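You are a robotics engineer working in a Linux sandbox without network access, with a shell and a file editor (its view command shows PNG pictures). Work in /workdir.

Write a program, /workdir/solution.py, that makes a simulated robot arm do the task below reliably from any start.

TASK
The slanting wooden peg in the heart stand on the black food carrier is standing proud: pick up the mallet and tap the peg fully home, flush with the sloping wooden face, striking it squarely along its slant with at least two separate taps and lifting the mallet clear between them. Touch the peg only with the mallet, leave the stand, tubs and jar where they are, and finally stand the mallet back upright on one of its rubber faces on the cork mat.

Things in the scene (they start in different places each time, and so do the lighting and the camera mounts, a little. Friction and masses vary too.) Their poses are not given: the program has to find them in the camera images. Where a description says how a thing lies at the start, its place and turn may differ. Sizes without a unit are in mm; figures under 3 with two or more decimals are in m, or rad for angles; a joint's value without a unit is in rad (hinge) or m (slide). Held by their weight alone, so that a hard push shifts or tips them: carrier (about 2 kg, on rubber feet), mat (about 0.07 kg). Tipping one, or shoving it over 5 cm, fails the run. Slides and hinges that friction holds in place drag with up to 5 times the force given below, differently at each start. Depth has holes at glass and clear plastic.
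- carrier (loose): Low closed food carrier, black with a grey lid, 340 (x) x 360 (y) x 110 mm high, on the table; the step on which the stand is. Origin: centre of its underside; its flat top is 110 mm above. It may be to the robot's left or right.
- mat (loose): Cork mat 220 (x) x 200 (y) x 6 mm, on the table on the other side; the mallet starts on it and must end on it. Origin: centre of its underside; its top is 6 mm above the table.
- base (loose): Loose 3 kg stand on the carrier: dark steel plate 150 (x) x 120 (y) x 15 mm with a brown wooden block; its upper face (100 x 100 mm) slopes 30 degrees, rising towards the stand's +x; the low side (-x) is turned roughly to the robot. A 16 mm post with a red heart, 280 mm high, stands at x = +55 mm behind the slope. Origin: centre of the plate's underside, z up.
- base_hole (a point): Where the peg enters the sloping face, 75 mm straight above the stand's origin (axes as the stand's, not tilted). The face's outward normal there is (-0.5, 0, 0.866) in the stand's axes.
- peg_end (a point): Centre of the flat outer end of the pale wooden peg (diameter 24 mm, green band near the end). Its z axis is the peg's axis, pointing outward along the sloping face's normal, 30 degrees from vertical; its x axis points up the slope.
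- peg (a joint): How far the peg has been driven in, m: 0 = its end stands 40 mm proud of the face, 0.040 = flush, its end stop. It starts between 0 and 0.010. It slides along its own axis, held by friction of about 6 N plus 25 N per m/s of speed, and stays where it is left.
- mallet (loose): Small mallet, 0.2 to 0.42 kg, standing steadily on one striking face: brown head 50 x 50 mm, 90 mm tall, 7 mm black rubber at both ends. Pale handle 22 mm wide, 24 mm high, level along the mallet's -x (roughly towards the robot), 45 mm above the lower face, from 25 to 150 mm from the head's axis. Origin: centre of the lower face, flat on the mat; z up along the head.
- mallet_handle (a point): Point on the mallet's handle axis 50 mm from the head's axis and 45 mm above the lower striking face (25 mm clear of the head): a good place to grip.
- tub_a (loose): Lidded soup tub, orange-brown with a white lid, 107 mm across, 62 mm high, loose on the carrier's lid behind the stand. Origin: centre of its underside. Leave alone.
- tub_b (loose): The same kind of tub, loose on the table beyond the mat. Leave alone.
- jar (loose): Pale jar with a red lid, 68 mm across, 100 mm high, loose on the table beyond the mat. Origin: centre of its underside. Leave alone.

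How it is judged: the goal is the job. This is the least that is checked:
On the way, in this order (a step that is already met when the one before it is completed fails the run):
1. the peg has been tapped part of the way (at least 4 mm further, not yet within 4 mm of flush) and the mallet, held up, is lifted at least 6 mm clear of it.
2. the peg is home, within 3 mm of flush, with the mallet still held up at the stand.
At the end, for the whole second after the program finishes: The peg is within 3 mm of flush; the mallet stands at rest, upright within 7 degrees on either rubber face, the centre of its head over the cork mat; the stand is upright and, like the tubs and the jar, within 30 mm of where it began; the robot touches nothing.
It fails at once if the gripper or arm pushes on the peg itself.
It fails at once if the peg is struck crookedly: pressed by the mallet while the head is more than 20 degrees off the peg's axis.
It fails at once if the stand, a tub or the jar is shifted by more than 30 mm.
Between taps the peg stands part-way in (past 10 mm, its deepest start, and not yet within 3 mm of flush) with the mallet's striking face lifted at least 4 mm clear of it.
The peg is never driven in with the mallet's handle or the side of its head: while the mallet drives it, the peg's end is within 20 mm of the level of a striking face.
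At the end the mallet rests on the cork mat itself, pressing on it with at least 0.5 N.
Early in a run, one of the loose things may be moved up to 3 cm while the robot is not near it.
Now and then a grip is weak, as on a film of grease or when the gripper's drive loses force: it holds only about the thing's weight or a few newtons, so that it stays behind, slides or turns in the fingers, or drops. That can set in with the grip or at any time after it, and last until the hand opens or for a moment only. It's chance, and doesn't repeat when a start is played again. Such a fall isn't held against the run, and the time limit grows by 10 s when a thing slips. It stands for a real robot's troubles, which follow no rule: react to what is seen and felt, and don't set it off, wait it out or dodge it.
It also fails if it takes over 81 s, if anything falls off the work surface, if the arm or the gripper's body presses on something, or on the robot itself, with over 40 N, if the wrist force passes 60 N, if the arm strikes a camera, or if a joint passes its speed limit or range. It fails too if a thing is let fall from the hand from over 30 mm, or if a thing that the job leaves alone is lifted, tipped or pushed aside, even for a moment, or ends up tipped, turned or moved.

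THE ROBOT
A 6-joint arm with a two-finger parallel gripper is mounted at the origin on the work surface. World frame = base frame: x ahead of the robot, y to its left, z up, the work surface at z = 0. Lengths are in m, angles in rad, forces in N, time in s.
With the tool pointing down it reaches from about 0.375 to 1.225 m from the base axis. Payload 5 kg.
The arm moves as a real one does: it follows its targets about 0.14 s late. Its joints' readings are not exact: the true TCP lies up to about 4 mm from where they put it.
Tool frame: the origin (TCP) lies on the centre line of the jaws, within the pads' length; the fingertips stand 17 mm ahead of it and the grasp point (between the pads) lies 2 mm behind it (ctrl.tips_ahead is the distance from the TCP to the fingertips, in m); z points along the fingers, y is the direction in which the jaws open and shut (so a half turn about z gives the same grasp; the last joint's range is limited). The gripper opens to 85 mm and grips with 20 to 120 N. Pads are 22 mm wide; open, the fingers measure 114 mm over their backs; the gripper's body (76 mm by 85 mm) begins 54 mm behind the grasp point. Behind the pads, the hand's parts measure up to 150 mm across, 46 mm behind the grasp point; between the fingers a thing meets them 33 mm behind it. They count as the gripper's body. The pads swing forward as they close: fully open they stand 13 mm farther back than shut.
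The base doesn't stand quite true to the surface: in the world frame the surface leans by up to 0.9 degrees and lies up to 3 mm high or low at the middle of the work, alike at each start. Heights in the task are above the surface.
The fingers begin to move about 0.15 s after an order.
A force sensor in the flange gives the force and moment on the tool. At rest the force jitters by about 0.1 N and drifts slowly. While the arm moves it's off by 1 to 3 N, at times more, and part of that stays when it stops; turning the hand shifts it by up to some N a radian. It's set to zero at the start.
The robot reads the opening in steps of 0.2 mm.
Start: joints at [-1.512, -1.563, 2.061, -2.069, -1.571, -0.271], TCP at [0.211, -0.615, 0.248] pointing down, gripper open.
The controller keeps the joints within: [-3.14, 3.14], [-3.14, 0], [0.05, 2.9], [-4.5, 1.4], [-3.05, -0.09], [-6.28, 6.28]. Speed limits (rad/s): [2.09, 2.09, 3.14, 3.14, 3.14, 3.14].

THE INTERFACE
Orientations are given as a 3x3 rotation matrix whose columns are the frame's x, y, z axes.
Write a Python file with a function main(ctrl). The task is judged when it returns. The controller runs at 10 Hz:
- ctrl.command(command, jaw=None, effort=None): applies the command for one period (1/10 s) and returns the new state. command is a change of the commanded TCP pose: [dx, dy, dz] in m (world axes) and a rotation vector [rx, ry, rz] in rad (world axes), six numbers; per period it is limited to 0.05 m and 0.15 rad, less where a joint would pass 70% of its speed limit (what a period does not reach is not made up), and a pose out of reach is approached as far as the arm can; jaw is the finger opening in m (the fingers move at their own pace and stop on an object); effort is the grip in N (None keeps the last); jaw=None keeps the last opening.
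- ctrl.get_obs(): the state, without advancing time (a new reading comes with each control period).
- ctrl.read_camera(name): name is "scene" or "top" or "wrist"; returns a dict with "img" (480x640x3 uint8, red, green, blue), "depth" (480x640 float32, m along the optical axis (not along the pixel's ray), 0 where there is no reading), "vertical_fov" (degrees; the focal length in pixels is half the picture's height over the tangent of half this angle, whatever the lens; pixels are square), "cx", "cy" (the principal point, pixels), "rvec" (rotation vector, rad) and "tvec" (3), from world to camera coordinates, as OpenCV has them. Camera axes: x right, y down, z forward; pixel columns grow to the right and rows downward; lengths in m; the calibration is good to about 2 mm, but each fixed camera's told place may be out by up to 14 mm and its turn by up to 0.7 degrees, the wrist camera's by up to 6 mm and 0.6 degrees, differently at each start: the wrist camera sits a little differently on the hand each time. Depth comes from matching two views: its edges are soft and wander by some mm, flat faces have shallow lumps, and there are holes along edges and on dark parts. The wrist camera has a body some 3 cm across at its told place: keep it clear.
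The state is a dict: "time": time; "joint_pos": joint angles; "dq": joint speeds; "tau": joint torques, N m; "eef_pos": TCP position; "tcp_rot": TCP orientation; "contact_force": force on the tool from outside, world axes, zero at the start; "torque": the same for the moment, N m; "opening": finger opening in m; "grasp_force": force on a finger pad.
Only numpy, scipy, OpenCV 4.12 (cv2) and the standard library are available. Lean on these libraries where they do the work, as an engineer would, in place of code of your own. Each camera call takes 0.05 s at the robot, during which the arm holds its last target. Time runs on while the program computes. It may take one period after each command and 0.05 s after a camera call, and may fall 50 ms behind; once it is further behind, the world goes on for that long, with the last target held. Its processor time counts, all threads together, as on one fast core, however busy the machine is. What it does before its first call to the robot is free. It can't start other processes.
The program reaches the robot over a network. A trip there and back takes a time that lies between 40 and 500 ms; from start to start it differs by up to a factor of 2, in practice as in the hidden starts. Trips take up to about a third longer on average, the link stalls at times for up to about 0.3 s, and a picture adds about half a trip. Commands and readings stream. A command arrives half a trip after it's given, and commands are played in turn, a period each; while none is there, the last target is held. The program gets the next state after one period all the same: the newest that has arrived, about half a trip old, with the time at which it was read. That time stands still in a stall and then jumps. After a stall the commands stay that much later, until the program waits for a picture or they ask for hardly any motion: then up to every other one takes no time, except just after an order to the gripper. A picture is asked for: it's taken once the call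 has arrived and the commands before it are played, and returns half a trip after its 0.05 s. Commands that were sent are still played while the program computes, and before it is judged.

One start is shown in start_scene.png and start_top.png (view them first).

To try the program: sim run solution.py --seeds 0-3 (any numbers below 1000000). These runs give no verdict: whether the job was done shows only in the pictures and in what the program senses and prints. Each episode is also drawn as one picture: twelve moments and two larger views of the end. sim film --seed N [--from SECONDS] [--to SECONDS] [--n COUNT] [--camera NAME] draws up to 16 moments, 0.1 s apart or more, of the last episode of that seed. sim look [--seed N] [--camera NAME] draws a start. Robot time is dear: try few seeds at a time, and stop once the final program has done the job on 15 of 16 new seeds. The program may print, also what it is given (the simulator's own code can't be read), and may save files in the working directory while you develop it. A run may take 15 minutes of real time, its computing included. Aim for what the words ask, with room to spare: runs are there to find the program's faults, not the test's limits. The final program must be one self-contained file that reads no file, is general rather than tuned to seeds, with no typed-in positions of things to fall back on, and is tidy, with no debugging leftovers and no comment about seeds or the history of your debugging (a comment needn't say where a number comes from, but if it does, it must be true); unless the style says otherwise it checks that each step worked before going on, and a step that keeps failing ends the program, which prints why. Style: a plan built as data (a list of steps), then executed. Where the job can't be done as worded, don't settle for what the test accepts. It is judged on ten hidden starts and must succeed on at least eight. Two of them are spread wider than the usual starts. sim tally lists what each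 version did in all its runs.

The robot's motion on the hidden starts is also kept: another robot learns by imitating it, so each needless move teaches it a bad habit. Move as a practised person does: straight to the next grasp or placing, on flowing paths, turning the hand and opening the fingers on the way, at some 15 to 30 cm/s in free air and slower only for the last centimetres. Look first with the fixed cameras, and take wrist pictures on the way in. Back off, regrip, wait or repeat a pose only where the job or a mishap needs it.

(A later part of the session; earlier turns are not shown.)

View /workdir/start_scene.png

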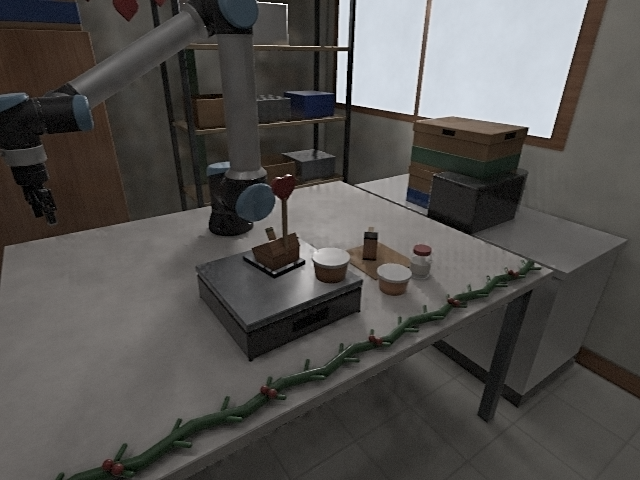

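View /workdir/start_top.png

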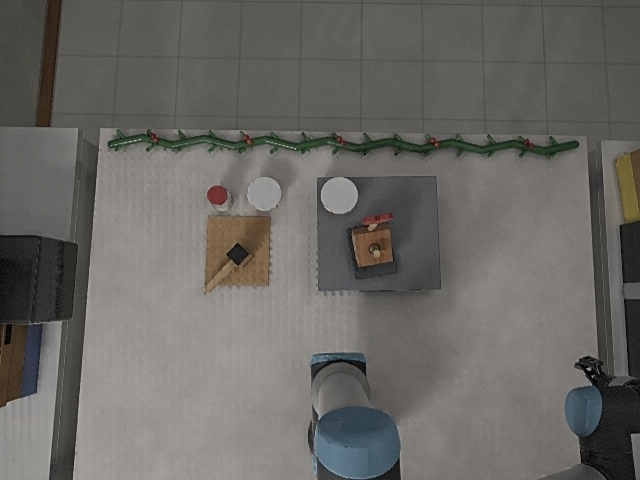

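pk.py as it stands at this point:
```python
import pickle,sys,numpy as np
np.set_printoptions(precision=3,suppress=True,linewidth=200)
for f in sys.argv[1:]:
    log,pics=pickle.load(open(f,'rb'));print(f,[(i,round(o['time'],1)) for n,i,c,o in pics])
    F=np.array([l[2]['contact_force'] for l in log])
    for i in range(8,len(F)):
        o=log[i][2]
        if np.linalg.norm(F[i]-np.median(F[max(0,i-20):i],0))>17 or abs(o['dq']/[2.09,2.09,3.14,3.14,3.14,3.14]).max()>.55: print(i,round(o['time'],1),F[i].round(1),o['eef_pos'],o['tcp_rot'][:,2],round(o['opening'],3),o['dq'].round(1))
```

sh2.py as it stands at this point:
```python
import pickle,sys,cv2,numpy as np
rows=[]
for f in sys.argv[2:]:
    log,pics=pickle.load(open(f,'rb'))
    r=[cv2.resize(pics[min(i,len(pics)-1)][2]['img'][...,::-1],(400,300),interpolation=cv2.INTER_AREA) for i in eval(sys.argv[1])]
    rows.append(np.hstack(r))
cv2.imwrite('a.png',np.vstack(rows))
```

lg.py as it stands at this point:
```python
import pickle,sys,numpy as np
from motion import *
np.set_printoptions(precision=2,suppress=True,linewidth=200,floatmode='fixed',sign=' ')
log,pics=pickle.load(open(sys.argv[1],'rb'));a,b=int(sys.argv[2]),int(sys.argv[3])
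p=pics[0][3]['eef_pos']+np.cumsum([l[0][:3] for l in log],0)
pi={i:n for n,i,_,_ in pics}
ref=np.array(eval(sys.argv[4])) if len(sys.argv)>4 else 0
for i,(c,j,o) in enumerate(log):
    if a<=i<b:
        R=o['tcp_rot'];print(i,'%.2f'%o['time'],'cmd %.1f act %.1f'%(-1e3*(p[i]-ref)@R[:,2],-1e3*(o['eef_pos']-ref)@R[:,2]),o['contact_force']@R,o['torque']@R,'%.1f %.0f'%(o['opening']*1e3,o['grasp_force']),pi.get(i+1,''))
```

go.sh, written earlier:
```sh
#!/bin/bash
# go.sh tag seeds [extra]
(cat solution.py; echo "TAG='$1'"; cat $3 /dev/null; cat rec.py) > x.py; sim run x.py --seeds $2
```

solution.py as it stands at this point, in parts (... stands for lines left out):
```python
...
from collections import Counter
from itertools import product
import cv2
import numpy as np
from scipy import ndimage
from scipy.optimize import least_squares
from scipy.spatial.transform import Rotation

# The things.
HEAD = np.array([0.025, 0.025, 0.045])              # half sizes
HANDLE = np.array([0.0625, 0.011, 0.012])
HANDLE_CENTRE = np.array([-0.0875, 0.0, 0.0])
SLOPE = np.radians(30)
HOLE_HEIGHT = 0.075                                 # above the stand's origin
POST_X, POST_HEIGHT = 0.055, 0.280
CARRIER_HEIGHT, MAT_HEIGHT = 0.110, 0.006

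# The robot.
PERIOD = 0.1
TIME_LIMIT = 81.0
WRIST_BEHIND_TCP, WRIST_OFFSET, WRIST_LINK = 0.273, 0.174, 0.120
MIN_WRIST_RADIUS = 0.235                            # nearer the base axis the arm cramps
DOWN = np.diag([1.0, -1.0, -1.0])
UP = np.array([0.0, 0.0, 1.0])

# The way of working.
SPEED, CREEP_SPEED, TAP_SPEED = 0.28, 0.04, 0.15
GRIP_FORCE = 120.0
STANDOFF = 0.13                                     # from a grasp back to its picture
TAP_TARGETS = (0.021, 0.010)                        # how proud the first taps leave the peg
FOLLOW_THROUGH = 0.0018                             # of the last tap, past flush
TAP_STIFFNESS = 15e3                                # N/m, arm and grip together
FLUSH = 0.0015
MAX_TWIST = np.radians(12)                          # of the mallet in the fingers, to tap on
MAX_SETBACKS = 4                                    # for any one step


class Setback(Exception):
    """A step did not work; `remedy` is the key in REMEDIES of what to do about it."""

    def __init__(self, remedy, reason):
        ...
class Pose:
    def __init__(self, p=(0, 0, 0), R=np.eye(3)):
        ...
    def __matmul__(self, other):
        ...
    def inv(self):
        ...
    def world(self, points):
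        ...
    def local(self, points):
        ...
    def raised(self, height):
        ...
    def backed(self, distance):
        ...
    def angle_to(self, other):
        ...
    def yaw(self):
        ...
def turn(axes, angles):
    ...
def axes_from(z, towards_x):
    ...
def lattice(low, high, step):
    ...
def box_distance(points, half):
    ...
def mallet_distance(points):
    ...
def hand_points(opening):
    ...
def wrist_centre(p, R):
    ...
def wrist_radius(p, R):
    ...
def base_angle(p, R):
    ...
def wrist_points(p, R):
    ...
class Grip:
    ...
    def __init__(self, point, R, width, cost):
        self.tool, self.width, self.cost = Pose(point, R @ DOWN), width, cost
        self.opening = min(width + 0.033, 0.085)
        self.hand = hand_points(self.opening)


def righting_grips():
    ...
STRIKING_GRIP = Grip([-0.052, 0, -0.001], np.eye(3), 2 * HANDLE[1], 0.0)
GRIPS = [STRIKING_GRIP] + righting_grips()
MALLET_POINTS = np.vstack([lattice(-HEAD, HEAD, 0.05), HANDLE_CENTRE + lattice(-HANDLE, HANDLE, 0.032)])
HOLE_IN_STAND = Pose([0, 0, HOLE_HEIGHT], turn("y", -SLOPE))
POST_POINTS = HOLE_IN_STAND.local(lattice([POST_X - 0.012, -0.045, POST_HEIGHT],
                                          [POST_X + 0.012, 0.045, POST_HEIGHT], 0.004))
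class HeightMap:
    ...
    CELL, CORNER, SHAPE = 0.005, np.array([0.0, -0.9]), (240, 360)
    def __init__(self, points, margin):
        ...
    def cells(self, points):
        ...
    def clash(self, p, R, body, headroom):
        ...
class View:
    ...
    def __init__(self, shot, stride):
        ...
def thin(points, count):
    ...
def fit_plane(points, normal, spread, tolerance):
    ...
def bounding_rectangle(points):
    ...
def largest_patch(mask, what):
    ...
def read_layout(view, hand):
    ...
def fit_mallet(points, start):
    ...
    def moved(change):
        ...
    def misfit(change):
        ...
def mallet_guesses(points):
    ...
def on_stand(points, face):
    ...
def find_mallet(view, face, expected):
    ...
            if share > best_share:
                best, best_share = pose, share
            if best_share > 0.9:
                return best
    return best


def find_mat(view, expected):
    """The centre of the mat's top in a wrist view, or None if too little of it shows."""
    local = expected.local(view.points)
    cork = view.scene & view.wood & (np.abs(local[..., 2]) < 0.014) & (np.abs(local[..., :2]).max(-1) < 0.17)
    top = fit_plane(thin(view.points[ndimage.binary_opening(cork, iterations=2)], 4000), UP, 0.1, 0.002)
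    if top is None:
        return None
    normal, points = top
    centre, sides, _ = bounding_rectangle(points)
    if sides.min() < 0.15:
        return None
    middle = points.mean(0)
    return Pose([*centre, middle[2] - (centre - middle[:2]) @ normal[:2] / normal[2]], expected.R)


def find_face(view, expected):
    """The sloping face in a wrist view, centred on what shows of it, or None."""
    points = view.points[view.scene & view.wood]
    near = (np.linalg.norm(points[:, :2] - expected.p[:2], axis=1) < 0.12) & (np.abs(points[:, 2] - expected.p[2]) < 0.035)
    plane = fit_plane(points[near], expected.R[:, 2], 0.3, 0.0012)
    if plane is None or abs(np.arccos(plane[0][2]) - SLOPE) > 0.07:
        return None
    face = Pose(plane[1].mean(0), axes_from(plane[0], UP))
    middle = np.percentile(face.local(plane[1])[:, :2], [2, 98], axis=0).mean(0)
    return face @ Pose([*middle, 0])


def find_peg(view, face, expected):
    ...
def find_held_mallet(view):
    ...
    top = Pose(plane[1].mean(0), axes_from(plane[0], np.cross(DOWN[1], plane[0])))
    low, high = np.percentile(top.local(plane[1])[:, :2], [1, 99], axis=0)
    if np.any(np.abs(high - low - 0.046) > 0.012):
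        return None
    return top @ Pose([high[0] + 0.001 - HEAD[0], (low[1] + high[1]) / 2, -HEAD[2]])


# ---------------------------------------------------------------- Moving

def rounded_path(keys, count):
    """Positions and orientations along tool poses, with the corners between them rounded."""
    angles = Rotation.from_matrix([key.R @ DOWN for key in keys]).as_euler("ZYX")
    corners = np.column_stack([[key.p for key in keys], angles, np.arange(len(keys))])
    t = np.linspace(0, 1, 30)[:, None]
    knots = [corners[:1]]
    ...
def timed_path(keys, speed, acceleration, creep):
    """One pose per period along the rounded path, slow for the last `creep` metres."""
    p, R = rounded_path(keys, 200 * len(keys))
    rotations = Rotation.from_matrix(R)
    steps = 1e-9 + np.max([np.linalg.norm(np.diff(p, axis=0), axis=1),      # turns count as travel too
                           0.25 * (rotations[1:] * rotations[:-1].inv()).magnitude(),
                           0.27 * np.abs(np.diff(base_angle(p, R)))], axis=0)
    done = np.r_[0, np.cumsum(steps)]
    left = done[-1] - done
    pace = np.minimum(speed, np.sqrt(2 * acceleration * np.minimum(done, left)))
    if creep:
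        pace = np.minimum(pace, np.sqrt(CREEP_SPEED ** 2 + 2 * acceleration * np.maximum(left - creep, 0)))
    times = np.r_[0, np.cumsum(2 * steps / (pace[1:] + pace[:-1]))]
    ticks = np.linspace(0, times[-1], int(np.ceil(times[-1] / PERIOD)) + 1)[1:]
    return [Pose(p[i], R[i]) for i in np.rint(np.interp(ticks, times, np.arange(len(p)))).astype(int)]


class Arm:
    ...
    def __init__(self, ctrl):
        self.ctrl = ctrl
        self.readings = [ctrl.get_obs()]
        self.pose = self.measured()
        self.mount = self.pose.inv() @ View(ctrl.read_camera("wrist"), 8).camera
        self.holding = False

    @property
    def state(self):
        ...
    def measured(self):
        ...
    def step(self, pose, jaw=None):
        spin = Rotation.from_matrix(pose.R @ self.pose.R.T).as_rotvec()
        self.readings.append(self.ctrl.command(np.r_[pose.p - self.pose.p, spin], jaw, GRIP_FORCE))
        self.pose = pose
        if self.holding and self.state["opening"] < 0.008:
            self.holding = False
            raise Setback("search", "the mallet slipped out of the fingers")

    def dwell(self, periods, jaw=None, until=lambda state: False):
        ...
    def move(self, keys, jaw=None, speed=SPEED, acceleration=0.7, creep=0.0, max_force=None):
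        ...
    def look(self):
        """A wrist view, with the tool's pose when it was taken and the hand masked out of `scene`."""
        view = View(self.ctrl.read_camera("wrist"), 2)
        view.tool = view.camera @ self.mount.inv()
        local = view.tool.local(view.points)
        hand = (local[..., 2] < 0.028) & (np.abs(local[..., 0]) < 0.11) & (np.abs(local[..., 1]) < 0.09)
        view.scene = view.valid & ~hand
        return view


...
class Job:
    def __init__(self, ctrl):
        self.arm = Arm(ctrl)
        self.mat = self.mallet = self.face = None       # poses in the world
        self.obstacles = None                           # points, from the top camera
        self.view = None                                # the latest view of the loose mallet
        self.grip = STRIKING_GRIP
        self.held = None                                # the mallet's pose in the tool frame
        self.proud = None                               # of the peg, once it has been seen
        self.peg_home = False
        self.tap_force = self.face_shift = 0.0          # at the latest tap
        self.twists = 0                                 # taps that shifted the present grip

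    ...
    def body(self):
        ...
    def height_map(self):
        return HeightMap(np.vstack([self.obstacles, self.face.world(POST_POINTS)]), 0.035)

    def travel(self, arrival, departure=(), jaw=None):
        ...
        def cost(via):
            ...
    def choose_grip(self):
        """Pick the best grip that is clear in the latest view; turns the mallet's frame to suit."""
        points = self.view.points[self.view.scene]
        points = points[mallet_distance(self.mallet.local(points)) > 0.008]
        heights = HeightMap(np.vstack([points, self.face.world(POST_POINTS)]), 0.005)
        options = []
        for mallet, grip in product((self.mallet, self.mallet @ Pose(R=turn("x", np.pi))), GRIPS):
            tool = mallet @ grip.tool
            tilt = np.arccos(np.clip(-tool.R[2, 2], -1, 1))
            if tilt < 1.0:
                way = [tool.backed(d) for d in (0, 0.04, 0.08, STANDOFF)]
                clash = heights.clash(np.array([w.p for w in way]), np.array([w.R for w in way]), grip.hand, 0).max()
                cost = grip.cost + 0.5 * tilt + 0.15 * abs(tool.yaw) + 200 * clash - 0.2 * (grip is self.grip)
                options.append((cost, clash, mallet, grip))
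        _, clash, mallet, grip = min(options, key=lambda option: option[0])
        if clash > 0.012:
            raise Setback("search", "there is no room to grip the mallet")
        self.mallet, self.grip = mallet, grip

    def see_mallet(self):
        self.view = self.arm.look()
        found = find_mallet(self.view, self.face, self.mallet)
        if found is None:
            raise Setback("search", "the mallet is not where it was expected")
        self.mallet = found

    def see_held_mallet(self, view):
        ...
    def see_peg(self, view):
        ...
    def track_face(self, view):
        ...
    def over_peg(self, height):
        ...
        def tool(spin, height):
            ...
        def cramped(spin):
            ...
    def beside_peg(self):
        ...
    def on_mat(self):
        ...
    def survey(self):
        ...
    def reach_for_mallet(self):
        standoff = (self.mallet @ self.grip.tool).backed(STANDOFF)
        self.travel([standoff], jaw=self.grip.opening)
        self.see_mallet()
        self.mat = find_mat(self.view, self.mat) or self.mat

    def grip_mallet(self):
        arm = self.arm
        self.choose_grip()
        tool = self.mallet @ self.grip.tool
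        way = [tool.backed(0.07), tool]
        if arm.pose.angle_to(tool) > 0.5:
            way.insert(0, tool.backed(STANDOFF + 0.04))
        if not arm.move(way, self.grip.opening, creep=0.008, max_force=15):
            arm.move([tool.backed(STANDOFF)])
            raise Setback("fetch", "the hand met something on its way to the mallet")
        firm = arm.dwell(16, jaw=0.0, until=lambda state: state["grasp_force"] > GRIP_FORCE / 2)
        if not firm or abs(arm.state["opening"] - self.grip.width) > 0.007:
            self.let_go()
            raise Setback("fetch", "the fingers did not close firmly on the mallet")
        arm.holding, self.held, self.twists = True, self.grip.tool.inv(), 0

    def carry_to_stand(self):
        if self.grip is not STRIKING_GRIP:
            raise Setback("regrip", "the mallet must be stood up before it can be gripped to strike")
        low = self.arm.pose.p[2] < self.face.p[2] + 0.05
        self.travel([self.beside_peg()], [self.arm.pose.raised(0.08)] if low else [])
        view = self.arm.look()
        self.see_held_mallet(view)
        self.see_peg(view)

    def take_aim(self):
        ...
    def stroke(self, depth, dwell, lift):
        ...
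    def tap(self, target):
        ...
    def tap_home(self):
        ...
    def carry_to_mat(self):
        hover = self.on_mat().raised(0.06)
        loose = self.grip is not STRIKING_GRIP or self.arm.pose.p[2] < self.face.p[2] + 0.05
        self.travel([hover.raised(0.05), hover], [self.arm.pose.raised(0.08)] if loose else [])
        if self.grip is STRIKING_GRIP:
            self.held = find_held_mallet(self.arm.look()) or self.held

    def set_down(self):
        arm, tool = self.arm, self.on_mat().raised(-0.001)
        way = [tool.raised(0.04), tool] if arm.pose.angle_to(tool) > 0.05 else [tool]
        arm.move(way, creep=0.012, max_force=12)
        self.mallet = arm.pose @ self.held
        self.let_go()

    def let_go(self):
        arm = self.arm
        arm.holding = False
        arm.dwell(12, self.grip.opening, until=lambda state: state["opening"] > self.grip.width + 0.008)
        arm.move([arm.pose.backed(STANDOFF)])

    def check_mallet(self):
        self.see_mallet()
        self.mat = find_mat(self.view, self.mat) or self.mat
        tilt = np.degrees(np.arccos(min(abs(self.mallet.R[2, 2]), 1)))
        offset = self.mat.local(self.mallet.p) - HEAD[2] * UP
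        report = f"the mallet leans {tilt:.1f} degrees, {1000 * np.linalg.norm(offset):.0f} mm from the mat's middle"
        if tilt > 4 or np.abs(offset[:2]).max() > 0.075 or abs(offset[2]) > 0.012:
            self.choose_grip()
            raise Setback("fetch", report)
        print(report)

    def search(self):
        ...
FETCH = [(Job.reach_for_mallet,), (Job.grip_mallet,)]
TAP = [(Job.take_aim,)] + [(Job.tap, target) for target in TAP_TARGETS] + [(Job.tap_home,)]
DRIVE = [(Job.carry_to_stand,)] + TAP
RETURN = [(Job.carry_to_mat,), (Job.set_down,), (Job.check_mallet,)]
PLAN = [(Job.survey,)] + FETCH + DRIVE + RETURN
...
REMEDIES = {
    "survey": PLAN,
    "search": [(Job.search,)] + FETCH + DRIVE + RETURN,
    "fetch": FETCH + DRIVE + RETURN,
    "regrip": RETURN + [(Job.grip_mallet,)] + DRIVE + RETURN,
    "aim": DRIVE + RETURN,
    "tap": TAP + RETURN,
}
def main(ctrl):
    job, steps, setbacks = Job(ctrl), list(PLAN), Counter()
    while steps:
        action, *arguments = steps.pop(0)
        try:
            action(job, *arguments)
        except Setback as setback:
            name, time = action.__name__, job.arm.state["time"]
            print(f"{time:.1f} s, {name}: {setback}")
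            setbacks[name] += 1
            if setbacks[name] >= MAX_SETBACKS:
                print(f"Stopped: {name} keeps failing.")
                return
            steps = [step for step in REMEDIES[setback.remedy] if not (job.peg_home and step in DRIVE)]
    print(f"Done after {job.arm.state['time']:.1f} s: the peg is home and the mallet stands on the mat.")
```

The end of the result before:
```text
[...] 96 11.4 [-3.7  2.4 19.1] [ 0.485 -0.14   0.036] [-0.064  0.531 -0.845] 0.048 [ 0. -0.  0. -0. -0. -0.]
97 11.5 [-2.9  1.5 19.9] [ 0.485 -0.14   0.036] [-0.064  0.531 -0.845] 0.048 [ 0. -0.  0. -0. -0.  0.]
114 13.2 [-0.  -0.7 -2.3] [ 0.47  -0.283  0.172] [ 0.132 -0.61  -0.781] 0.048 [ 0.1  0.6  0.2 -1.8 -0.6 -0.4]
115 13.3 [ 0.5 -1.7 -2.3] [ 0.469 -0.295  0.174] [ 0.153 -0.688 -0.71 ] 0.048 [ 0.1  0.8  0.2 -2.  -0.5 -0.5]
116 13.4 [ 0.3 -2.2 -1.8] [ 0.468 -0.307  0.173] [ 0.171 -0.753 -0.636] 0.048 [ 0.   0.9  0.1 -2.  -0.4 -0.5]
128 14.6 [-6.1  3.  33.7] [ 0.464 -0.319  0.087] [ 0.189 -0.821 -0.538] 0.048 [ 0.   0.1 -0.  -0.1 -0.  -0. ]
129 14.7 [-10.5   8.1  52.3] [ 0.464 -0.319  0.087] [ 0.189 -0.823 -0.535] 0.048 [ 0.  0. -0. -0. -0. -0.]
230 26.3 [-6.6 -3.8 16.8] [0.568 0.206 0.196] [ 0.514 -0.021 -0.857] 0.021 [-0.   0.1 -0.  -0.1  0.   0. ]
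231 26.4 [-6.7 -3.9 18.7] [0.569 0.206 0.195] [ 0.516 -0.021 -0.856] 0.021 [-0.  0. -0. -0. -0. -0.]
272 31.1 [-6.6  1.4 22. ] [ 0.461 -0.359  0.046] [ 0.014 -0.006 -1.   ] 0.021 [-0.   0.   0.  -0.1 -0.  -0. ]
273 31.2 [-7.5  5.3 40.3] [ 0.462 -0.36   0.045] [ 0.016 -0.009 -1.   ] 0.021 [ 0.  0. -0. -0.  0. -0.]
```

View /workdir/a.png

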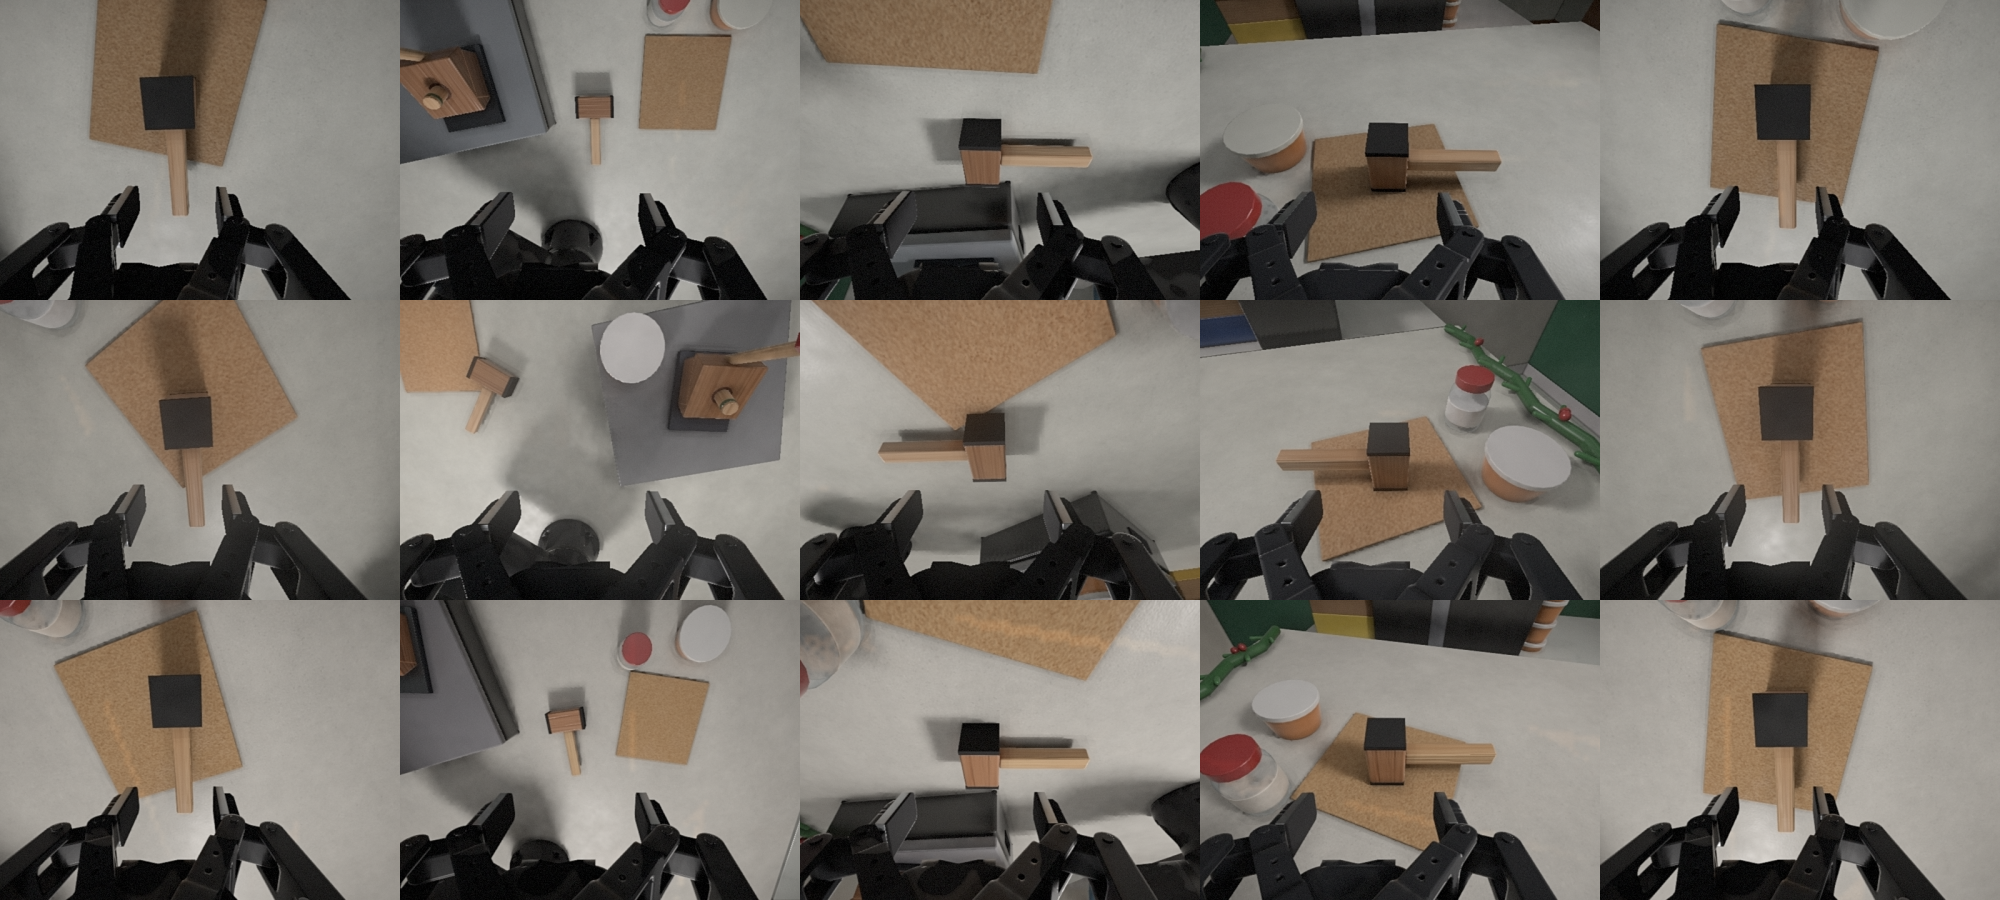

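```bash
cd /workdir; python3 - <<'E'
s=open('solution.py').read()
a=s.index("def find_mat("); b=s.index("def find_face(")
s=s[:a]+'''def find_mat(view, expected):
    """The centre of the mat's top: `expected`, corrected as far as a wrist view shows it to be out."""
    local = expected.local(view.points)
    level = view.scene & (np.abs(local[..., 2] + MAT_HEIGHT / 2) < 0.016) & (np.abs(local[..., :2]).max(-1) < 0.25)
    lifted = local[level] + np.outer(~view.wood[level], MAT_HEIGHT * UP)    # the table counts too
    plane = fit_plane(thin(lifted, 4000), UP, 0.05, 0.0015)
    if plane is None:
        return expected
    normal, middle = plane[0], plane[1].mean(0)
    on_plane = np.abs((local - middle) @ normal) < 0.003
    cork = local[ndimage.binary_opening(level & view.wood & on_plane, iterations=2)][:, :2]
    centre = np.zeros(2)
    if len(cork) > 500:
        least, most = cork.max(0) - MAT, cork.min(0) + MAT
        centre = np.where(least < most, np.clip(centre, least, most), (least + most) / 2)
    return expected @ Pose([*centre, middle[2] - (centre - middle[:2]) @ normal[:2] / normal[2]])


'''+s[b:]
s=s.replace("HANDLE_CENTRE = np","MAT = np.array([0.110, 0.100])\nHANDLE_CENTRE = np")
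s=s.replace("find_mat(self.view, self.mat) or self.mat","find_mat(self.view, self.mat)")
s=s.replace('''        if self.grip is STRIKING_GRIP:
            self.held = find_held_mallet(self.arm.look()) or self.held
''','''        view = self.arm.look()
        self.mat = find_mat(view, self.mat)
        if self.grip is STRIKING_GRIP:
            self.held = find_held_mallet(view) or self.held
''')
s=s.replace("arm, tool = self.arm, self.on_mat().raised(-0.001)","arm = self.arm\n        tool = self.on_mat().raised(-0.0005 if self.grip is STRIKING_GRIP else 0.001)")
s=s.replace("0.25 * (rotations[1:] * rotations[:-1].inv()).magnitude(),","0.25 * (rotations[1:] * rotations[:-1].inv()).magnitude() / -R[1:, 2, 2],")
s=s.replace("grip.cost + 0.5 * tilt +","grip.cost + tilt ** 2 + grip.lean ** 2 +")
s=s.replace("        self.opening = min(","        self.lean = np.arccos(R[2, 2])                  # of the tool, when the mallet is upright\n        self.opening = min(")
open('solution.py','w').write(s)
E
cat > f.sh <<'E'
(echo "FAULT=$3"; cat fault.py) > ex.py; ./go.sh $1 $2 ex.py
E
sh f.sh e1 11 "('carry_to_stand',9,.0222,1)"; sh f.sh e2 12 "('take_aim',0,.026,4)"; sh f.sh e3 13 "('carry_to_stand',0,.0222,12)";  sh f.sh e4 14 "('tap',9,.0223,12)"
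```

```text
seed 11: ran (18.58 s, 0.12 s of it while the program computed)
  peaks (forces smoothed over 0.04 s; joint_speed as a share of its limit): {'wrist_N': 16.54, 'joint_speed': 0.44}
  printed:
    fault over at 5.7417
    tapped with 14 N to about 21 mm proud
    tapped with 12 N to about 11 mm proud
    tapped with 19 N; the peg is seen 0.4 mm proud
    the mallet leans 1.2 degrees, 2 mm from the mat's middle
    Done after 17.0 s: the peg is home and the mallet stands on the mat.
    data/re1_62717.pkl
seed 11 drawn, picture: /workdir/pics/film_19_11.png
1 run
seed 12: ran (37.98 s, 0.63 s of it while the program computed)
  peaks (forces smoothed over 0.04 s; joint_speed as a share of its limit): {'wrist_N': 52.15, 'joint_speed': 0.53}
  printed:
    fault over at 9.0667
    9.5 s, take_aim: cannot see the mallet's head in the hand
    9.8 s, carry_to_mat: the mallet slipped out of the fingers
    15.7 s, carry_to_stand: the mallet must be stood up before it can be gripped to strike
    the mallet leans 0.5 degrees, 9 mm from the mat's middle
    tapped with 14 N to about 21 mm proud
    tapped with 14 N to about 10 mm proud
    tapped with 24 N; the peg is seen 0.6 mm proud
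    the mallet leans 0.6 degrees, 2 mm from the mat's middle
    Done after 36.3 s: the peg is home and the mallet stands on the mat.
    data/re2_46102.pkl
seed 12 drawn, picture: /workdir/pics/film_20_12.png
1 run
seed 13: ran (20.57 s, 0.17 s of it while the program computed)
  peaks (forces smoothed over 0.04 s; joint_speed as a share of its limit): {'wrist_N': 23.67, 'joint_speed': 0.41}
  printed:
    fault over at 7.75
    tapped with 12 N to about 22 mm proud
    tapped with 12 N to about 10 mm proud
    tapped with 25 N; the peg is seen 0.5 mm proud
    the mallet leans 1.4 degrees, 2 mm from the mat's middle
    Done after 18.9 s: the peg is home and the mallet stands on the mat.
    data/re3_64418.pkl
seed 13 drawn, picture: /workdir/pics/film_21_13.png
1 run
seed 14: ran (37.8 s, 0.55 s of it while the program computed)
  peaks (forces smoothed over 0.04 s; joint_speed as a share of its limit): {'wrist_N': 32.02, 'joint_speed': 0.44}
  printed:
    tapped with 15 N to about 22 mm proud
    11.9 s, tap: the mallet has turned 6 degrees and slid 40 mm in the fingers
    fault over at 12.2667
    12.7 s, carry_to_mat: the mallet slipped out of the fingers
    18.2 s, carry_to_stand: the mallet must be stood up before it can be gripped to strike
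    the mallet leans 0.4 degrees, 1 mm from the mat's middle
    tapped with 27 N; the peg is seen 0.7 mm proud
    the mallet leans 0.5 degrees, 1 mm from the mat's middle
    Done after 36.2 s: the peg is home and the mallet stands on the mat.
    data/re4_32158.pkl
seed 14 drawn, picture: /workdir/pics/film_22_14.png
1 run
```

```bash
cd /workdir; python3 pk.py data/re[24]*; python3 sh2.py "[4,5,6,7,8]" data/re[24]*; sim film --seed 12 --from 8.3 --to 23 --n 16 --camera scene; python3 lg.py data/re2*.pkl 125 175 | cut -c1-100
```

View /workdir/a.png

```text
data/re2_46102.pkl [(0, 0.2), (0, 0.4), (37, 4.5), (76, 8.7), (84, 9.7), (97, 11.3), (118, 13.7), (158, 18.3), (180, 20.7), (235, 26.5), (244, 27.7), (253, 28.9), (263, 30.1), (278, 31.9), (299, 34.2), (320, 36.6)]
168 19.4 [-14.2  -6.3  41.4] [0.604 0.178 0.089] [-0.074  0.714 -0.696] 0.048 [-0.  0. -0. -0.  0.  0.]
169 19.5 [-8.9 -0.1 30.6] [0.605 0.178 0.089] [-0.073  0.714 -0.696] 0.049 [ 0.  0.  0. -0.  0. -0.]
269 30.8 [-9.6  5.6 16.7] [ 0.432 -0.26   0.195] [ 0.472 -0.175 -0.864] 0.02 [ 0.   0.1 -0.  -0.1  0.   0. ]
270 30.9 [-6.8  4.1 16.1] [ 0.432 -0.261  0.195] [ 0.473 -0.175 -0.864] 0.02 [-0. -0. -0.  0.  0. -0.]
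data/re4_32158.pkl [(0, 0.2), (0, 0.4), (39, 4.6), (77, 8.6), (86, 9.7), (96, 10.9), (106, 12.2), (121, 13.9), (140, 16.4), (184, 21.1), (205, 23.4), (260, 29.1), (269, 30.2), (284, 31.9), (304, 34.1), (325, 36.5)]
90 10.2 [-14.3   0.6   4.3] [ 0.49  -0.183  0.233] [ 0.508  0.04  -0.861] 0.02 [ 0.1  0.3  0.1 -0.4 -0.1  0.1]
157 18.2 [ 1.   8.6 30.6] [ 0.197 -0.113  0.036] [-0.685 -0.075 -0.725] 0.048 [-0. -0.  0. -0. -0. -0.]
158 18.3 [ 0.6  8.4 30.3] [ 0.197 -0.113  0.036] [-0.685 -0.075 -0.725] 0.048 [-0. -0.  0.  0. -0.  0.]
274 30.8 [-16.6   1.3  12.9] [ 0.519 -0.181  0.193] [ 0.493  0.033 -0.869] 0.02 [ 0.   0.1  0.  -0.1 -0.   0. ]
275 30.9 [-11.8   3.   19.8] [ 0.52  -0.182  0.192] [ 0.495  0.032 -0.868] 0.02 [ 0.  0. -0. -0. -0.  0.]
picture: /workdir/pics/part_1_12.png
125 14.82 cmd 38.0 act 76.6 [ 0.41  0.06 -0.82] [ 0.04 -1.42  0.00] 83.0 0 
126 14.93 cmd 33.4 act 58.1 [ 0.65  1.13 -0.03] [ 0.03 -1.43  0.01] 83.0 0 
127 15.03 cmd 29.6 act 45.0 [-0.16  0.80  1.83] [ 0.00 -1.41  0.00] 83.0 0 
128 15.12 cmd 27.0 act 37.1 [-1.03  1.18  0.05] [ 0.01 -1.39 -0.02] 83.0 0 
129 15.22 cmd 26.8 act 32.1 [-0.18  1.26  0.35] [ 0.03 -1.44  0.03] 83.0 0 
130 15.32 cmd 26.8 act 28.7 [ 0.21  0.48  0.45] [-0.01 -1.45  0.02] 83.0 0 
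131 15.43 cmd 26.8 act 27.3 [-0.49  0.34 -0.40] [ 0.02 -1.40 -0.01] 81.6 0 
132 15.53 cmd 26.7 act 26.8 [-0.33  0.49 -0.88] [ 0.02 -1.41 -0.01] 68.4 0 
133 15.62 cmd 26.7 act 26.7 [-0.39  1.30 -1.45] [-0.10 -1.40 -0.02] 53.8 0 
134 15.72 cmd 26.2 act 26.5 [  5.46   2.90 -10.07] [-0.97  0.19 -0.20] 47.7 121 
135 15.82 cmd 28.5 act 26.5 [ 5.13  2.88 -9.96] [-0.93  0.16 -0.20] 47.5 121 
136 15.93 cmd 35.8 act 26.6 [ 3.04  1.03 -3.65] [-0.17 -0.39 -0.11] 47.5 122 
137 16.02 cmd 48.4 act 28.3 [-3.62  0.88  3.42] [ 0.02 -2.42  0.03] 47.5 123 
138 16.12 cmd 66.9 act 33.2 [-3.29  1.41  3.28] [ 0.07 -2.42  0.05] 47.5 123 
139 16.23 cmd 91.5 act 42.6 [-3.16  0.78  2.94] [ 0.06 -2.39  0.05] 47.5 123 
140 16.32 cmd 112.7 act 59.8 [-2.33 -0.02  3.28] [ 0.09 -2.26  0.03] 47.5 123 
141 16.43 cmd 136.3 act 89.1 [-2.04 -0.05  3.82] [ 0.09 -1.96  0.03] 47.5 123 
142 16.52 cmd 161.2 act 124.5 [-1.75  0.51  2.71] [ 0.03 -1.79  0.04] 47.5 123 
143 16.62 cmd 184.7 act 158.3 [-2.59  1.19  1.26] [-0.08 -1.62  0.03] 47.5 123 
144 16.73 cmd 204.2 act 187.0 [-1.00  0.09  2.42] [-0.20 -1.42  0.01] 47.5 123 
145 16.82 cmd 218.9 act 209.8 [-1.16  2.41  1.90] [-0.09 -1.17  0.03] 47.5 123 
146 16.93 cmd 227.7 act 225.8 [-0.36  2.01  1.94] [-0.06 -0.86  0.02] 47.5 123 
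147 17.02 cmd 230.4 act 234.9 [ 0.46  1.40  3.55] [-0.06 -0.56  0.03] 47.5 123 
148 17.12 cmd 227.0 act 237.0 [-0.50  1.56  3.17] [ 0.01 -0.20  0.01] 47.5 123 
149 17.23 cmd 217.4 act 232.3 [-1.33  1.57  3.65] [ 0.04  0.18 -0.02] 47.5 123 
150 17.32 cmd 202.1 act 221.4 [-0.68  1.47  3.70] [ 0.07  0.51 -0.01] 47.5 123 
151 17.43 cmd 181.6 act 204.9 [ 0.08  1.92  2.76] [ 0.09  0.82 -0.01] 47.5 123 
152 17.52 cmd 156.4 act 183.7 [-0.39  0.96  2.37] [ 0.10  1.15 -0.03] 47.5 123 
153 17.62 cmd 127.2 act 158.5 [ 0.47  1.51  3.67] [ 0.11  1.44 -0.05] 47.5 123 
154 17.73 cmd 94.7 act 130.5 [ 2.61  1.96  3.59] [ 0.11  1.66 -0.02] 47.5 123 
155 17.82 cmd 63.9 act 100.6 [ 2.59  1.34  2.66] [ 0.16  1.88 -0.03] 47.5 123 
156 17.93 cmd 41.9 act 71.1 [ 0.30  0.41  2.07] [ 0.30  2.07 -0.06] 47.5 123 
157 18.02 cmd 30.5 act 48.2 [ 1.73 -0.53  4.41] [ 0.24  2.30 -0.05] 47.5 123 wrist
158 18.38 cmd 23.6 act 25.7 [ 1.21  0.63  2.58] [ 0.09  2.35 -0.07] 47.5 123 
159 18.48 cmd 17.1 act 25.3 [ 0.50  0.75  2.34] [ 0.08  2.29 -0.06] 47.5 123 
160 18.57 cmd 6.6 act 23.9 [ 0.67  0.98  1.19] [ 0.11  2.20 -0.05] 47.5 123 
161 18.68 cmd -4.2 act 19.7 [ 0.74  1.00  1.24] [ 0.09  2.17 -0.05] 47.5 123 
162 18.77 cmd -10.6 act 11.9 [ 0.84  1.11  2.64] [ 0.07  2.24 -0.04] 47.5 123 
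163 18.88 cmd -13.5 act 2.3 [ 1.58  0.70  3.48] [ 0.06  2.39 -0.06] 47.5 123 
164 18.98 cmd -16.0 act -5.8 [ 1.52 -0.02  4.04] [ 0.02  2.43 -0.07] 47.5 123 
165 19.07 cmd -18.5 act -10.9 [ 1.57  1.18  3.05] [ 0.06  2.39 -0.05] 47.5 123 
166 19.18 cmd -20.4 act -14.4 [ 0.83  0.50  3.51] [ 0.02  2.36 -0.07] 47.5 123 
167 19.27 cmd -20.5 act -17.1 [ 1.10  1.01  2.86] [ 0.08  2.37 -0.08] 47.5 123 
168 19.38 cmd -21.3 act -19.6 [-26.43  14.71 -32.26] [-4.21 -5.34  0.11] 47.5 128 
169 19.48 cmd -22.2 act -20.7 [-22.55   8.75 -20.71] [-2.36 -4.51 -0.08] 49.1 54 
170 19.57 cmd -20.8 act -20.6 [-1.16  1.84  0.66] [ 0.03  1.54 -0.01] 63.1 0 
171 19.68 cmd -17.5 act -20.7 [-1.65  1.26  0.73] [ 0.03  1.53 -0.03] 76.9 0 
172 19.77 cmd -7.7 act -20.6 [-1.46  0.83  0.85] [ 0.01  1.53 -0.03] 83.0 0 
173 19.88 cmd 8.4 act -18.6 [-0.95  1.17  1.73] [ 0.03  1.51 -0.02] 83.0 0 
174 19.98 cmd 31.3 act -12.0 [-0.97  1.10  2.30] [ 0.01  1.50  0.00] 83.0 0
```

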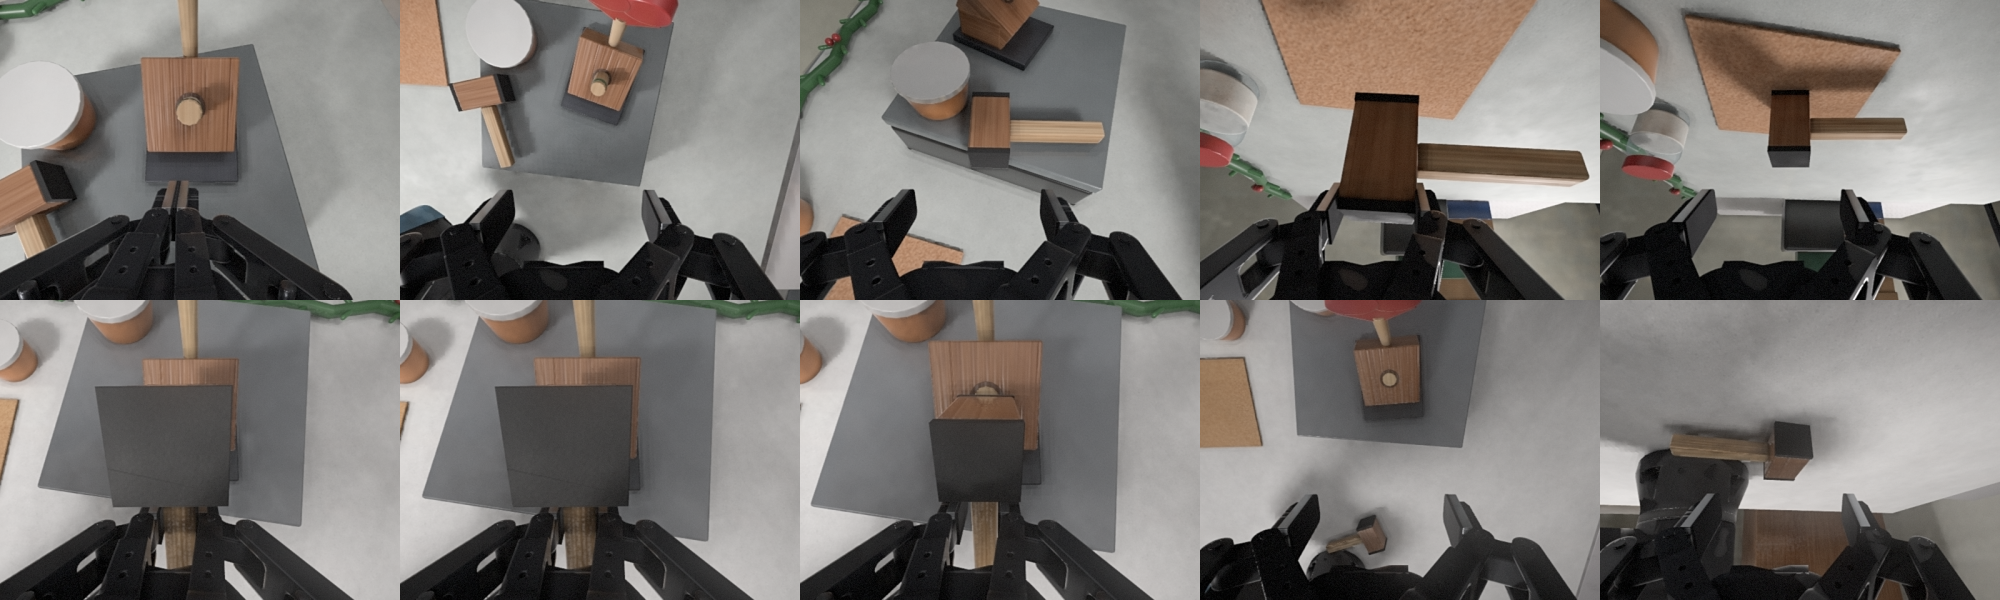

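```bash
cd /workdir; python3 - <<'E'
s=open('solution.py').read()
def rep(a,b):
    global s
    assert s.count(a)==1,a
    s=s.replace(a,b)
rep('''# ---------------------------------------------------------------- Moving
''','''def fit_held_mallet(view, expected):
    """The mallet's pose in the tool frame, from its wood, for any grip; or None."""
    points = view.points[view.valid & view.wood & (view.points[..., 2] > 0.025)]
    points = view.tool.local(points)
    points = points[mallet_distance(expected.local(points)) < 0.03]
    if len(points) < 200:
        return None
    pose, share = fit_mallet(points, expected)
    return pose if share > 0.7 else None


# ---------------------------------------------------------------- Moving
''')
rep('''        if self.grip is STRIKING_GRIP:
            self.held = find_held_mallet(view) or self.held
''','''        seen = find_held_mallet(view) if self.grip is STRIKING_GRIP else None
        seen = seen or fit_held_mallet(view, self.held)
        self.held, self.held_seen = seen or self.held, seen is not None
''')
rep('''        tool = self.on_mat().raised(-0.0005 if self.grip is STRIKING_GRIP else 0.001)
        way = [tool.raised(0.04), tool] if arm.pose.angle_to(tool) > 0.05 else [tool]
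        arm.move(way, creep=0.012, max_force=12)
''','''        square = self.held_seen and self.held.angle_to(STRIKING_GRIP.tool.inv()) < MAX_TWIST
        tool = self.on_mat().raised(-0.0005 if square else 0.002)
        way = [tool.raised(0.04), tool] if arm.pose.angle_to(tool) > 0.05 else [tool]
        arm.move(way, speed=SPEED if self.held_seen else CREEP_SPEED / 2, creep=0.012, max_force=12)
''')
rep('''        self.proud = None  ''','''        self.held_seen = False                          # just before setting it down
        self.proud = None  ''')
rep("TIME_LIMIT = 81.0\n","")
rep("POST_POINTS)]), 0.035)","POST_POINTS)]), 0.05)")
rep('''            setbacks[name] += 1
            if setbacks[name] >= MAX_SETBACKS:''','''            setbacks[name, setback.remedy] += 1
            if setbacks[name, setback.remedy] >= MAX_SETBACKS:''')
rep("# for any one step","# of one kind, at any one step")
rep('''        self.pose = pose
        if self.holding''','''        before, self.pose = self.pose, pose
        if self.paused and np.abs(self.state["dq"]).max() < 0.03:
            # What the controller's limits cut from a command is lost; at rest that shows.
            actual = self.measured()
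            if np.linalg.norm(actual.p - before.p) > 0.003 or actual.angle_to(before) > 0.015:
                self.pose = actual @ before.inv() @ pose
        self.paused = False
        if self.holding''')
rep('''        self.holding = False

    @property''','''        self.holding = self.paused = False

    @property''')
rep('''        view.scene = view.valid & ~hand
''','''        view.scene = view.valid & ~hand
        self.paused = True
''')
open('solution.py','w').write(s)
E
cat > lib.py <<'E'
from solution import *
import pickle,glob,time
np.set_printoptions(precision=4,suppress=True,linewidth=200)
mount=Pose(*pickle.load(open('mount.pkl','rb')))
class C:
    def read_camera(s,n):return s.c
def look(c):
    a=Arm.__new__(Arm);a.ctrl=C();a.ctrl.c=c;a.mount=mount;return a.look()
E
cat > t3.py <<'E'
from lib import *
for f,i in(('data/re2_46102.pkl',7),('data/re4_32158.pkl',9)):
    log,pics=pickle.load(open(f,'rb'));v=look(pics[i][2]);o=[]
    for g in GRIPS:
        if g.width>.04:
            h=fit_held_mallet(v,g.tool.inv())
            if h is not None:o.append((h.angle_to(g.tool.inv()),g.tool.p,(g.tool@h).p,(v.tool@h).p,(v.tool@h).R[:,2]))
    print(min(o,key=lambda a:a[0]))
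    v2=look(pics[i+1][2]);m=Pose([*(v.tool.p[:2]),.006]);print(find_mat(v,m).p,find_mat(v2,m).p)
# drift at rest after pictures
for f in glob.glob('data/r[cde]*'):
    log,pics=pickle.load(open(f,'rb'));P=pics[0][3]['eef_pos']+np.cumsum([l[0][:3] for l in log],0)
    print(f,[(round(1e3*np.linalg.norm(log[i][2]['eef_pos']-P[i-1]),1),round(abs(log[i][2]['dq']).max(),2)) for n,i,c,o in pics[2:-1]].__repr__().replace('np.float64',''))
E
python3 t3.py
```

```text
(0.05740131937090871, array([ 0.    , -0.0108,  0.036 ]), array([-0.0033,  0.0004, -0.0031]), array([0.6032, 0.1873, 0.1201]), array([0.0564, 0.0184, 0.9982]))
[0.6026 0.1867 0.005 ] [0.6253 0.1769 0.005 ]
Traceback (most recent call last):
  File "/workdir/t3.py", line 8, in <module>
    print(min(o,key=lambda a:a[0]))
          ~~~^^^^^^^^^^^^^^^^^^^^^
ValueError: min() iterable argument is empty
```

```bash
cd /workdir; python3 sh2.py "[8,9,10]" data/re4*; sed -i "s/    print(min(o,key=lambda a:a\[0\]))/    print(o and min(o,key=lambda a:a[0]))/" t3.py; python3 t3.py
```

View /workdir/a.png

```text
(0.05740131937090871, array([ 0.    , -0.0108,  0.036 ]), array([-0.0033,  0.0004, -0.0031]), array([0.6032, 0.1873, 0.1201]), array([0.0564, 0.0184, 0.9982]))
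[0.6026 0.1867 0.005 ] [0.6253 0.1769 0.005 ]
[]
[0.5314 0.2783 0.0042] [0.5325 0.2754 0.0043]
data/rd3_25017.pkl [((0.3), (0.01)), ((0.0), (0.0)), ((0.3), (0.01)), ((0.3), (0.02)), ((0.6), (0.02)), ((0.4), (0.02)), ((0.4), (0.01)), ((0.5), (0.01)), ((0.5), (0.03)), ((0.3), (0.01))]
data/re2_46102.pkl [((0.6), (0.01)), ((0.8), (0.02)), ((0.4), (0.03)), ((0.1), (0.01)), ((0.0), (0.0)), ((0.3), (0.01)), ((0.2), (0.01)), ((0.8), (0.02)), ((0.6), (0.03)), ((0.7), (0.03)), ((0.7), (0.02)), ((0.8), (0.03)), ((0.4), (0.02))]
data/rc_42552.pkl [((0.4), (0.01)), ((0.7), (0.01)), ((0.5), (0.02)), ((0.6), (0.02)), ((0.6), (0.02)), ((0.6), (0.02)), ((0.3), (0.02))]
data/re3_64418.pkl [((0.2), (0.0)), ((0.7), (0.02)), ((0.4), (0.02)), ((0.6), (0.03)), ((0.5), (0.02)), ((0.6), (0.03)), ((0.4), (0.02))]
data/rd2_65020.pkl [((0.2), (0.01)), ((0.1), (0.01)), ((0.5), (0.01)), ((0.5), (0.04)), ((0.7), (0.03)), ((0.5), (0.03)), ((0.7), (0.03)), ((0.6), (0.03)), ((0.7), (0.03)), ((0.4), (0.02))]
data/re1_62717.pkl [((0.4), (0.02)), ((0.7), (0.04)), ((0.6), (0.02)), ((0.7), (0.02)), ((0.6), (0.01)), ((0.7), (0.04)), ((0.5), (0.02))]
data/rc_50712.pkl [((0.4), (0.01)), ((0.7), (0.02)), ((0.5), (0.03)), ((0.7), (0.03)), ((0.6), (0.02)), ((0.5), (0.02)), ((0.4), (0.02))]
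data/re4_32158.pkl [((0.5), (0.01)), ((0.9), (0.02)), ((0.6), (0.03)), ((0.7), (0.02)), ((0.4), (0.02)), ((0.0), (0.0)), ((0.4), (0.01)), ((0.4), (0.02)), ((0.5), (0.04)), ((0.8), (0.03)), ((0.7), (0.03)), ((0.8), (0.04)), ((0.5), (0.02))]
data/rd1_10568.pkl [((0.4), (0.01)), ((0.1), (0.01)), ((0.3), (0.01)), ((0.4), (0.03)), ((0.6), (0.01)), ((0.5), (0.03)), ((0.6), (0.02)), ((0.7), (0.02)), ((0.7), (0.02)), ((0.4), (0.02))]
data/rc_56549.pkl [((0.5), (0.01)), ((0.7), (0.04)), ((0.6), (0.02)), ((0.7), (0.02)), ((0.7), (0.02)), ((0.6), (0.03)), ((0.4), (0.02))]
data/rc_21410.pkl [((0.4), (0.01)), ((0.7), (0.02)), ((0.6), (0.02)), ((0.6), (0.01)), ((0.6), (0.01)), ((0.5), (0.02)), ((0.4), (0.02))]
```

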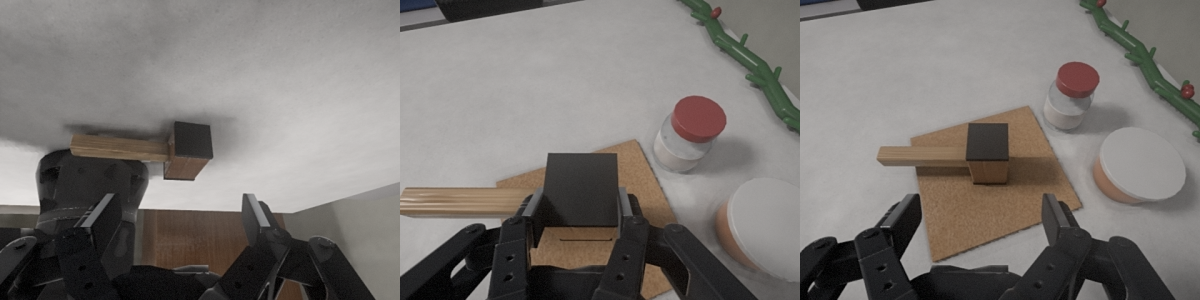

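```bash
cd /workdir; python3 - <<'E'
s=open('solution.py').read()
a=s.index("def fit_held_mallet("); b=s.index("    if len(points) < 200:")
s=s[:a]+'''def fit_held_mallet(view, expected, width):
    """The mallet's pose in the tool frame, for any grip `width` wide, or None."""
    above_mat = view.valid & (view.points[..., 2] > 0.025)
    points, wood = view.tool.local(view.points[above_mat]), view.wood[above_mat]
    x, y, z = points.T
    hand = (np.abs(x) < 0.024) & ((np.abs(y) > width / 2 - 0.003) | (z < -0.032))
    distance = mallet_distance(expected.local(points))
    points = points[np.where(wood, distance < 0.03, (distance < 0.008) & ~hand)]
'''+s[b:]
s=s.replace("fit_held_mallet(view, self.held)","fit_held_mallet(view, self.held, self.grip.width)").replace('.max() < 0.03:\n            # What','.max() < 0.05:\n            # What')
open('solution.py','w').write(s)
E
sed -i 's/g.tool.inv())$/g.tool.inv(),g.width)/' t3.py; python3 t3.py | head -4
sh f.sh h1 15 "('carry_to_stand',9,.0225,3)"; sh f.sh h2 16 "('tap',1,.028,4)"; sh f.sh h3 17 "('carry_to_mat',4,.0226,30)";  sh f.sh h4 18 "('carry_to_stand',0,.0226,30)"
```

```text
(0.054791503152385485, array([ 0.    , -0.0108,  0.036 ]), array([-0.0044,  0.0005, -0.0028]), array([0.6021, 0.1873, 0.1204]), array([0.0542, 0.0166, 0.9984]))
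[0.6026 0.1867 0.005 ] [0.6253 0.1769 0.005 ]
(0.009701087444574152, array([ 0.    , -0.0108,  0.036 ]), array([-0.0024,  0.0007, -0.0019]), array([0.5272, 0.2776, 0.1136]), array([0.0106, 0.0103, 0.9999]))
[0.5314 0.2783 0.0042] [0.5325 0.2754 0.0043]
seed 15: stopped at 12.82 s: the arm or the gripper's body pressed on something with over 40 N (12.82 s, 0.25 s of it while the program computed)
  peaks (forces smoothed over 0.04 s; joint_speed as a share of its limit): {'wrist_N': 10.46, 'joint_speed': 0.51}
  printed:
    fault over at 5.625
    7.2 s, carry_to_stand: the mallet has turned 75 degrees and slid 15 mm in the fingers
seed 15 drawn, picture: /workdir/pics/film_23_15.png
1 run
seed 16: ran (42.48 s, 0.68 s of it while the program computed)
  peaks (forces smoothed over 0.04 s; joint_speed as a share of its limit): {'wrist_N': 19.79, 'joint_speed': 0.37}
  printed:
    fault over at 10.7167
    11.1 s, tap: the mallet gave way in the fingers
    14.7 s, tap: the grip has gone weak
    the mallet leans 0.4 degrees, 1 mm from the mat's middle
    23.3 s, carry_to_stand: the mallet slipped out of the fingers
    tapped with 13 N to about 11 mm proud
    tapped with 21 N; the peg is seen 0.7 mm proud
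    the mallet leans 0.4 degrees, 1 mm from the mat's middle
    Done after 40.8 s: the peg is home and the mallet stands on the mat.
    data/rh2_61876.pkl
seed 16 drawn, picture: /workdir/pics/film_24_16.png
1 run
seed 17: ran (36.78 s, 1.95 s of it while the program computed)
  peaks (forces smoothed over 0.04 s; joint_speed as a share of its limit): {'wrist_N': 23.21, 'joint_speed': 0.38}
  printed:
    tapped with 8 N to about 21 mm proud
    tapped with 10 N to about 10 mm proud
    tapped with 27 N; the peg is seen 0.5 mm proud
    fault over at 16.4833
    17.0 s, set_down: the mallet slipped out of the fingers
    21.0 s, reach_for_mallet: the mallet is not where it was expected
    25.4 s, reach_for_mallet: the mallet is not where it was expected
    30.0 s, reach_for_mallet: the mallet is not where it was expected
    34.7 s, reach_for_mallet: the mallet is not where it was expected
    Stopped: reach_for_mallet keeps failing.
    data/rh3_65499.pkl
seed 17 drawn, picture: /workdir/pics/film_25_17.png
1 run
seed 18: ran (35.47 s, 0.54 s of it while the program computed)
  peaks (forces smoothed over 0.04 s; joint_speed as a share of its limit): {'wrist_N': 20.7, 'joint_speed': 0.39}
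  printed:
    8.9 s, carry_to_stand: cannot see the mallet's head in the hand
    fault over at 9.8833
    10.3 s, carry_to_mat: the mallet slipped out of the fingers
    16.3 s, carry_to_stand: the mallet slipped out of the fingers
    tapped with 13 N to about 22 mm proud
    tapped with 13 N to about 10 mm proud
    tapped with 24 N; the peg is seen 0.8 mm proud
    the mallet leans 0.5 degrees, 0 mm from the mat's middle
    Done after 33.8 s: the peg is home and the mallet stands on the mat.
    data/rh4_55029.pkl
seed 18 drawn, picture: /workdir/pics/film_26_18.png
1 run
```

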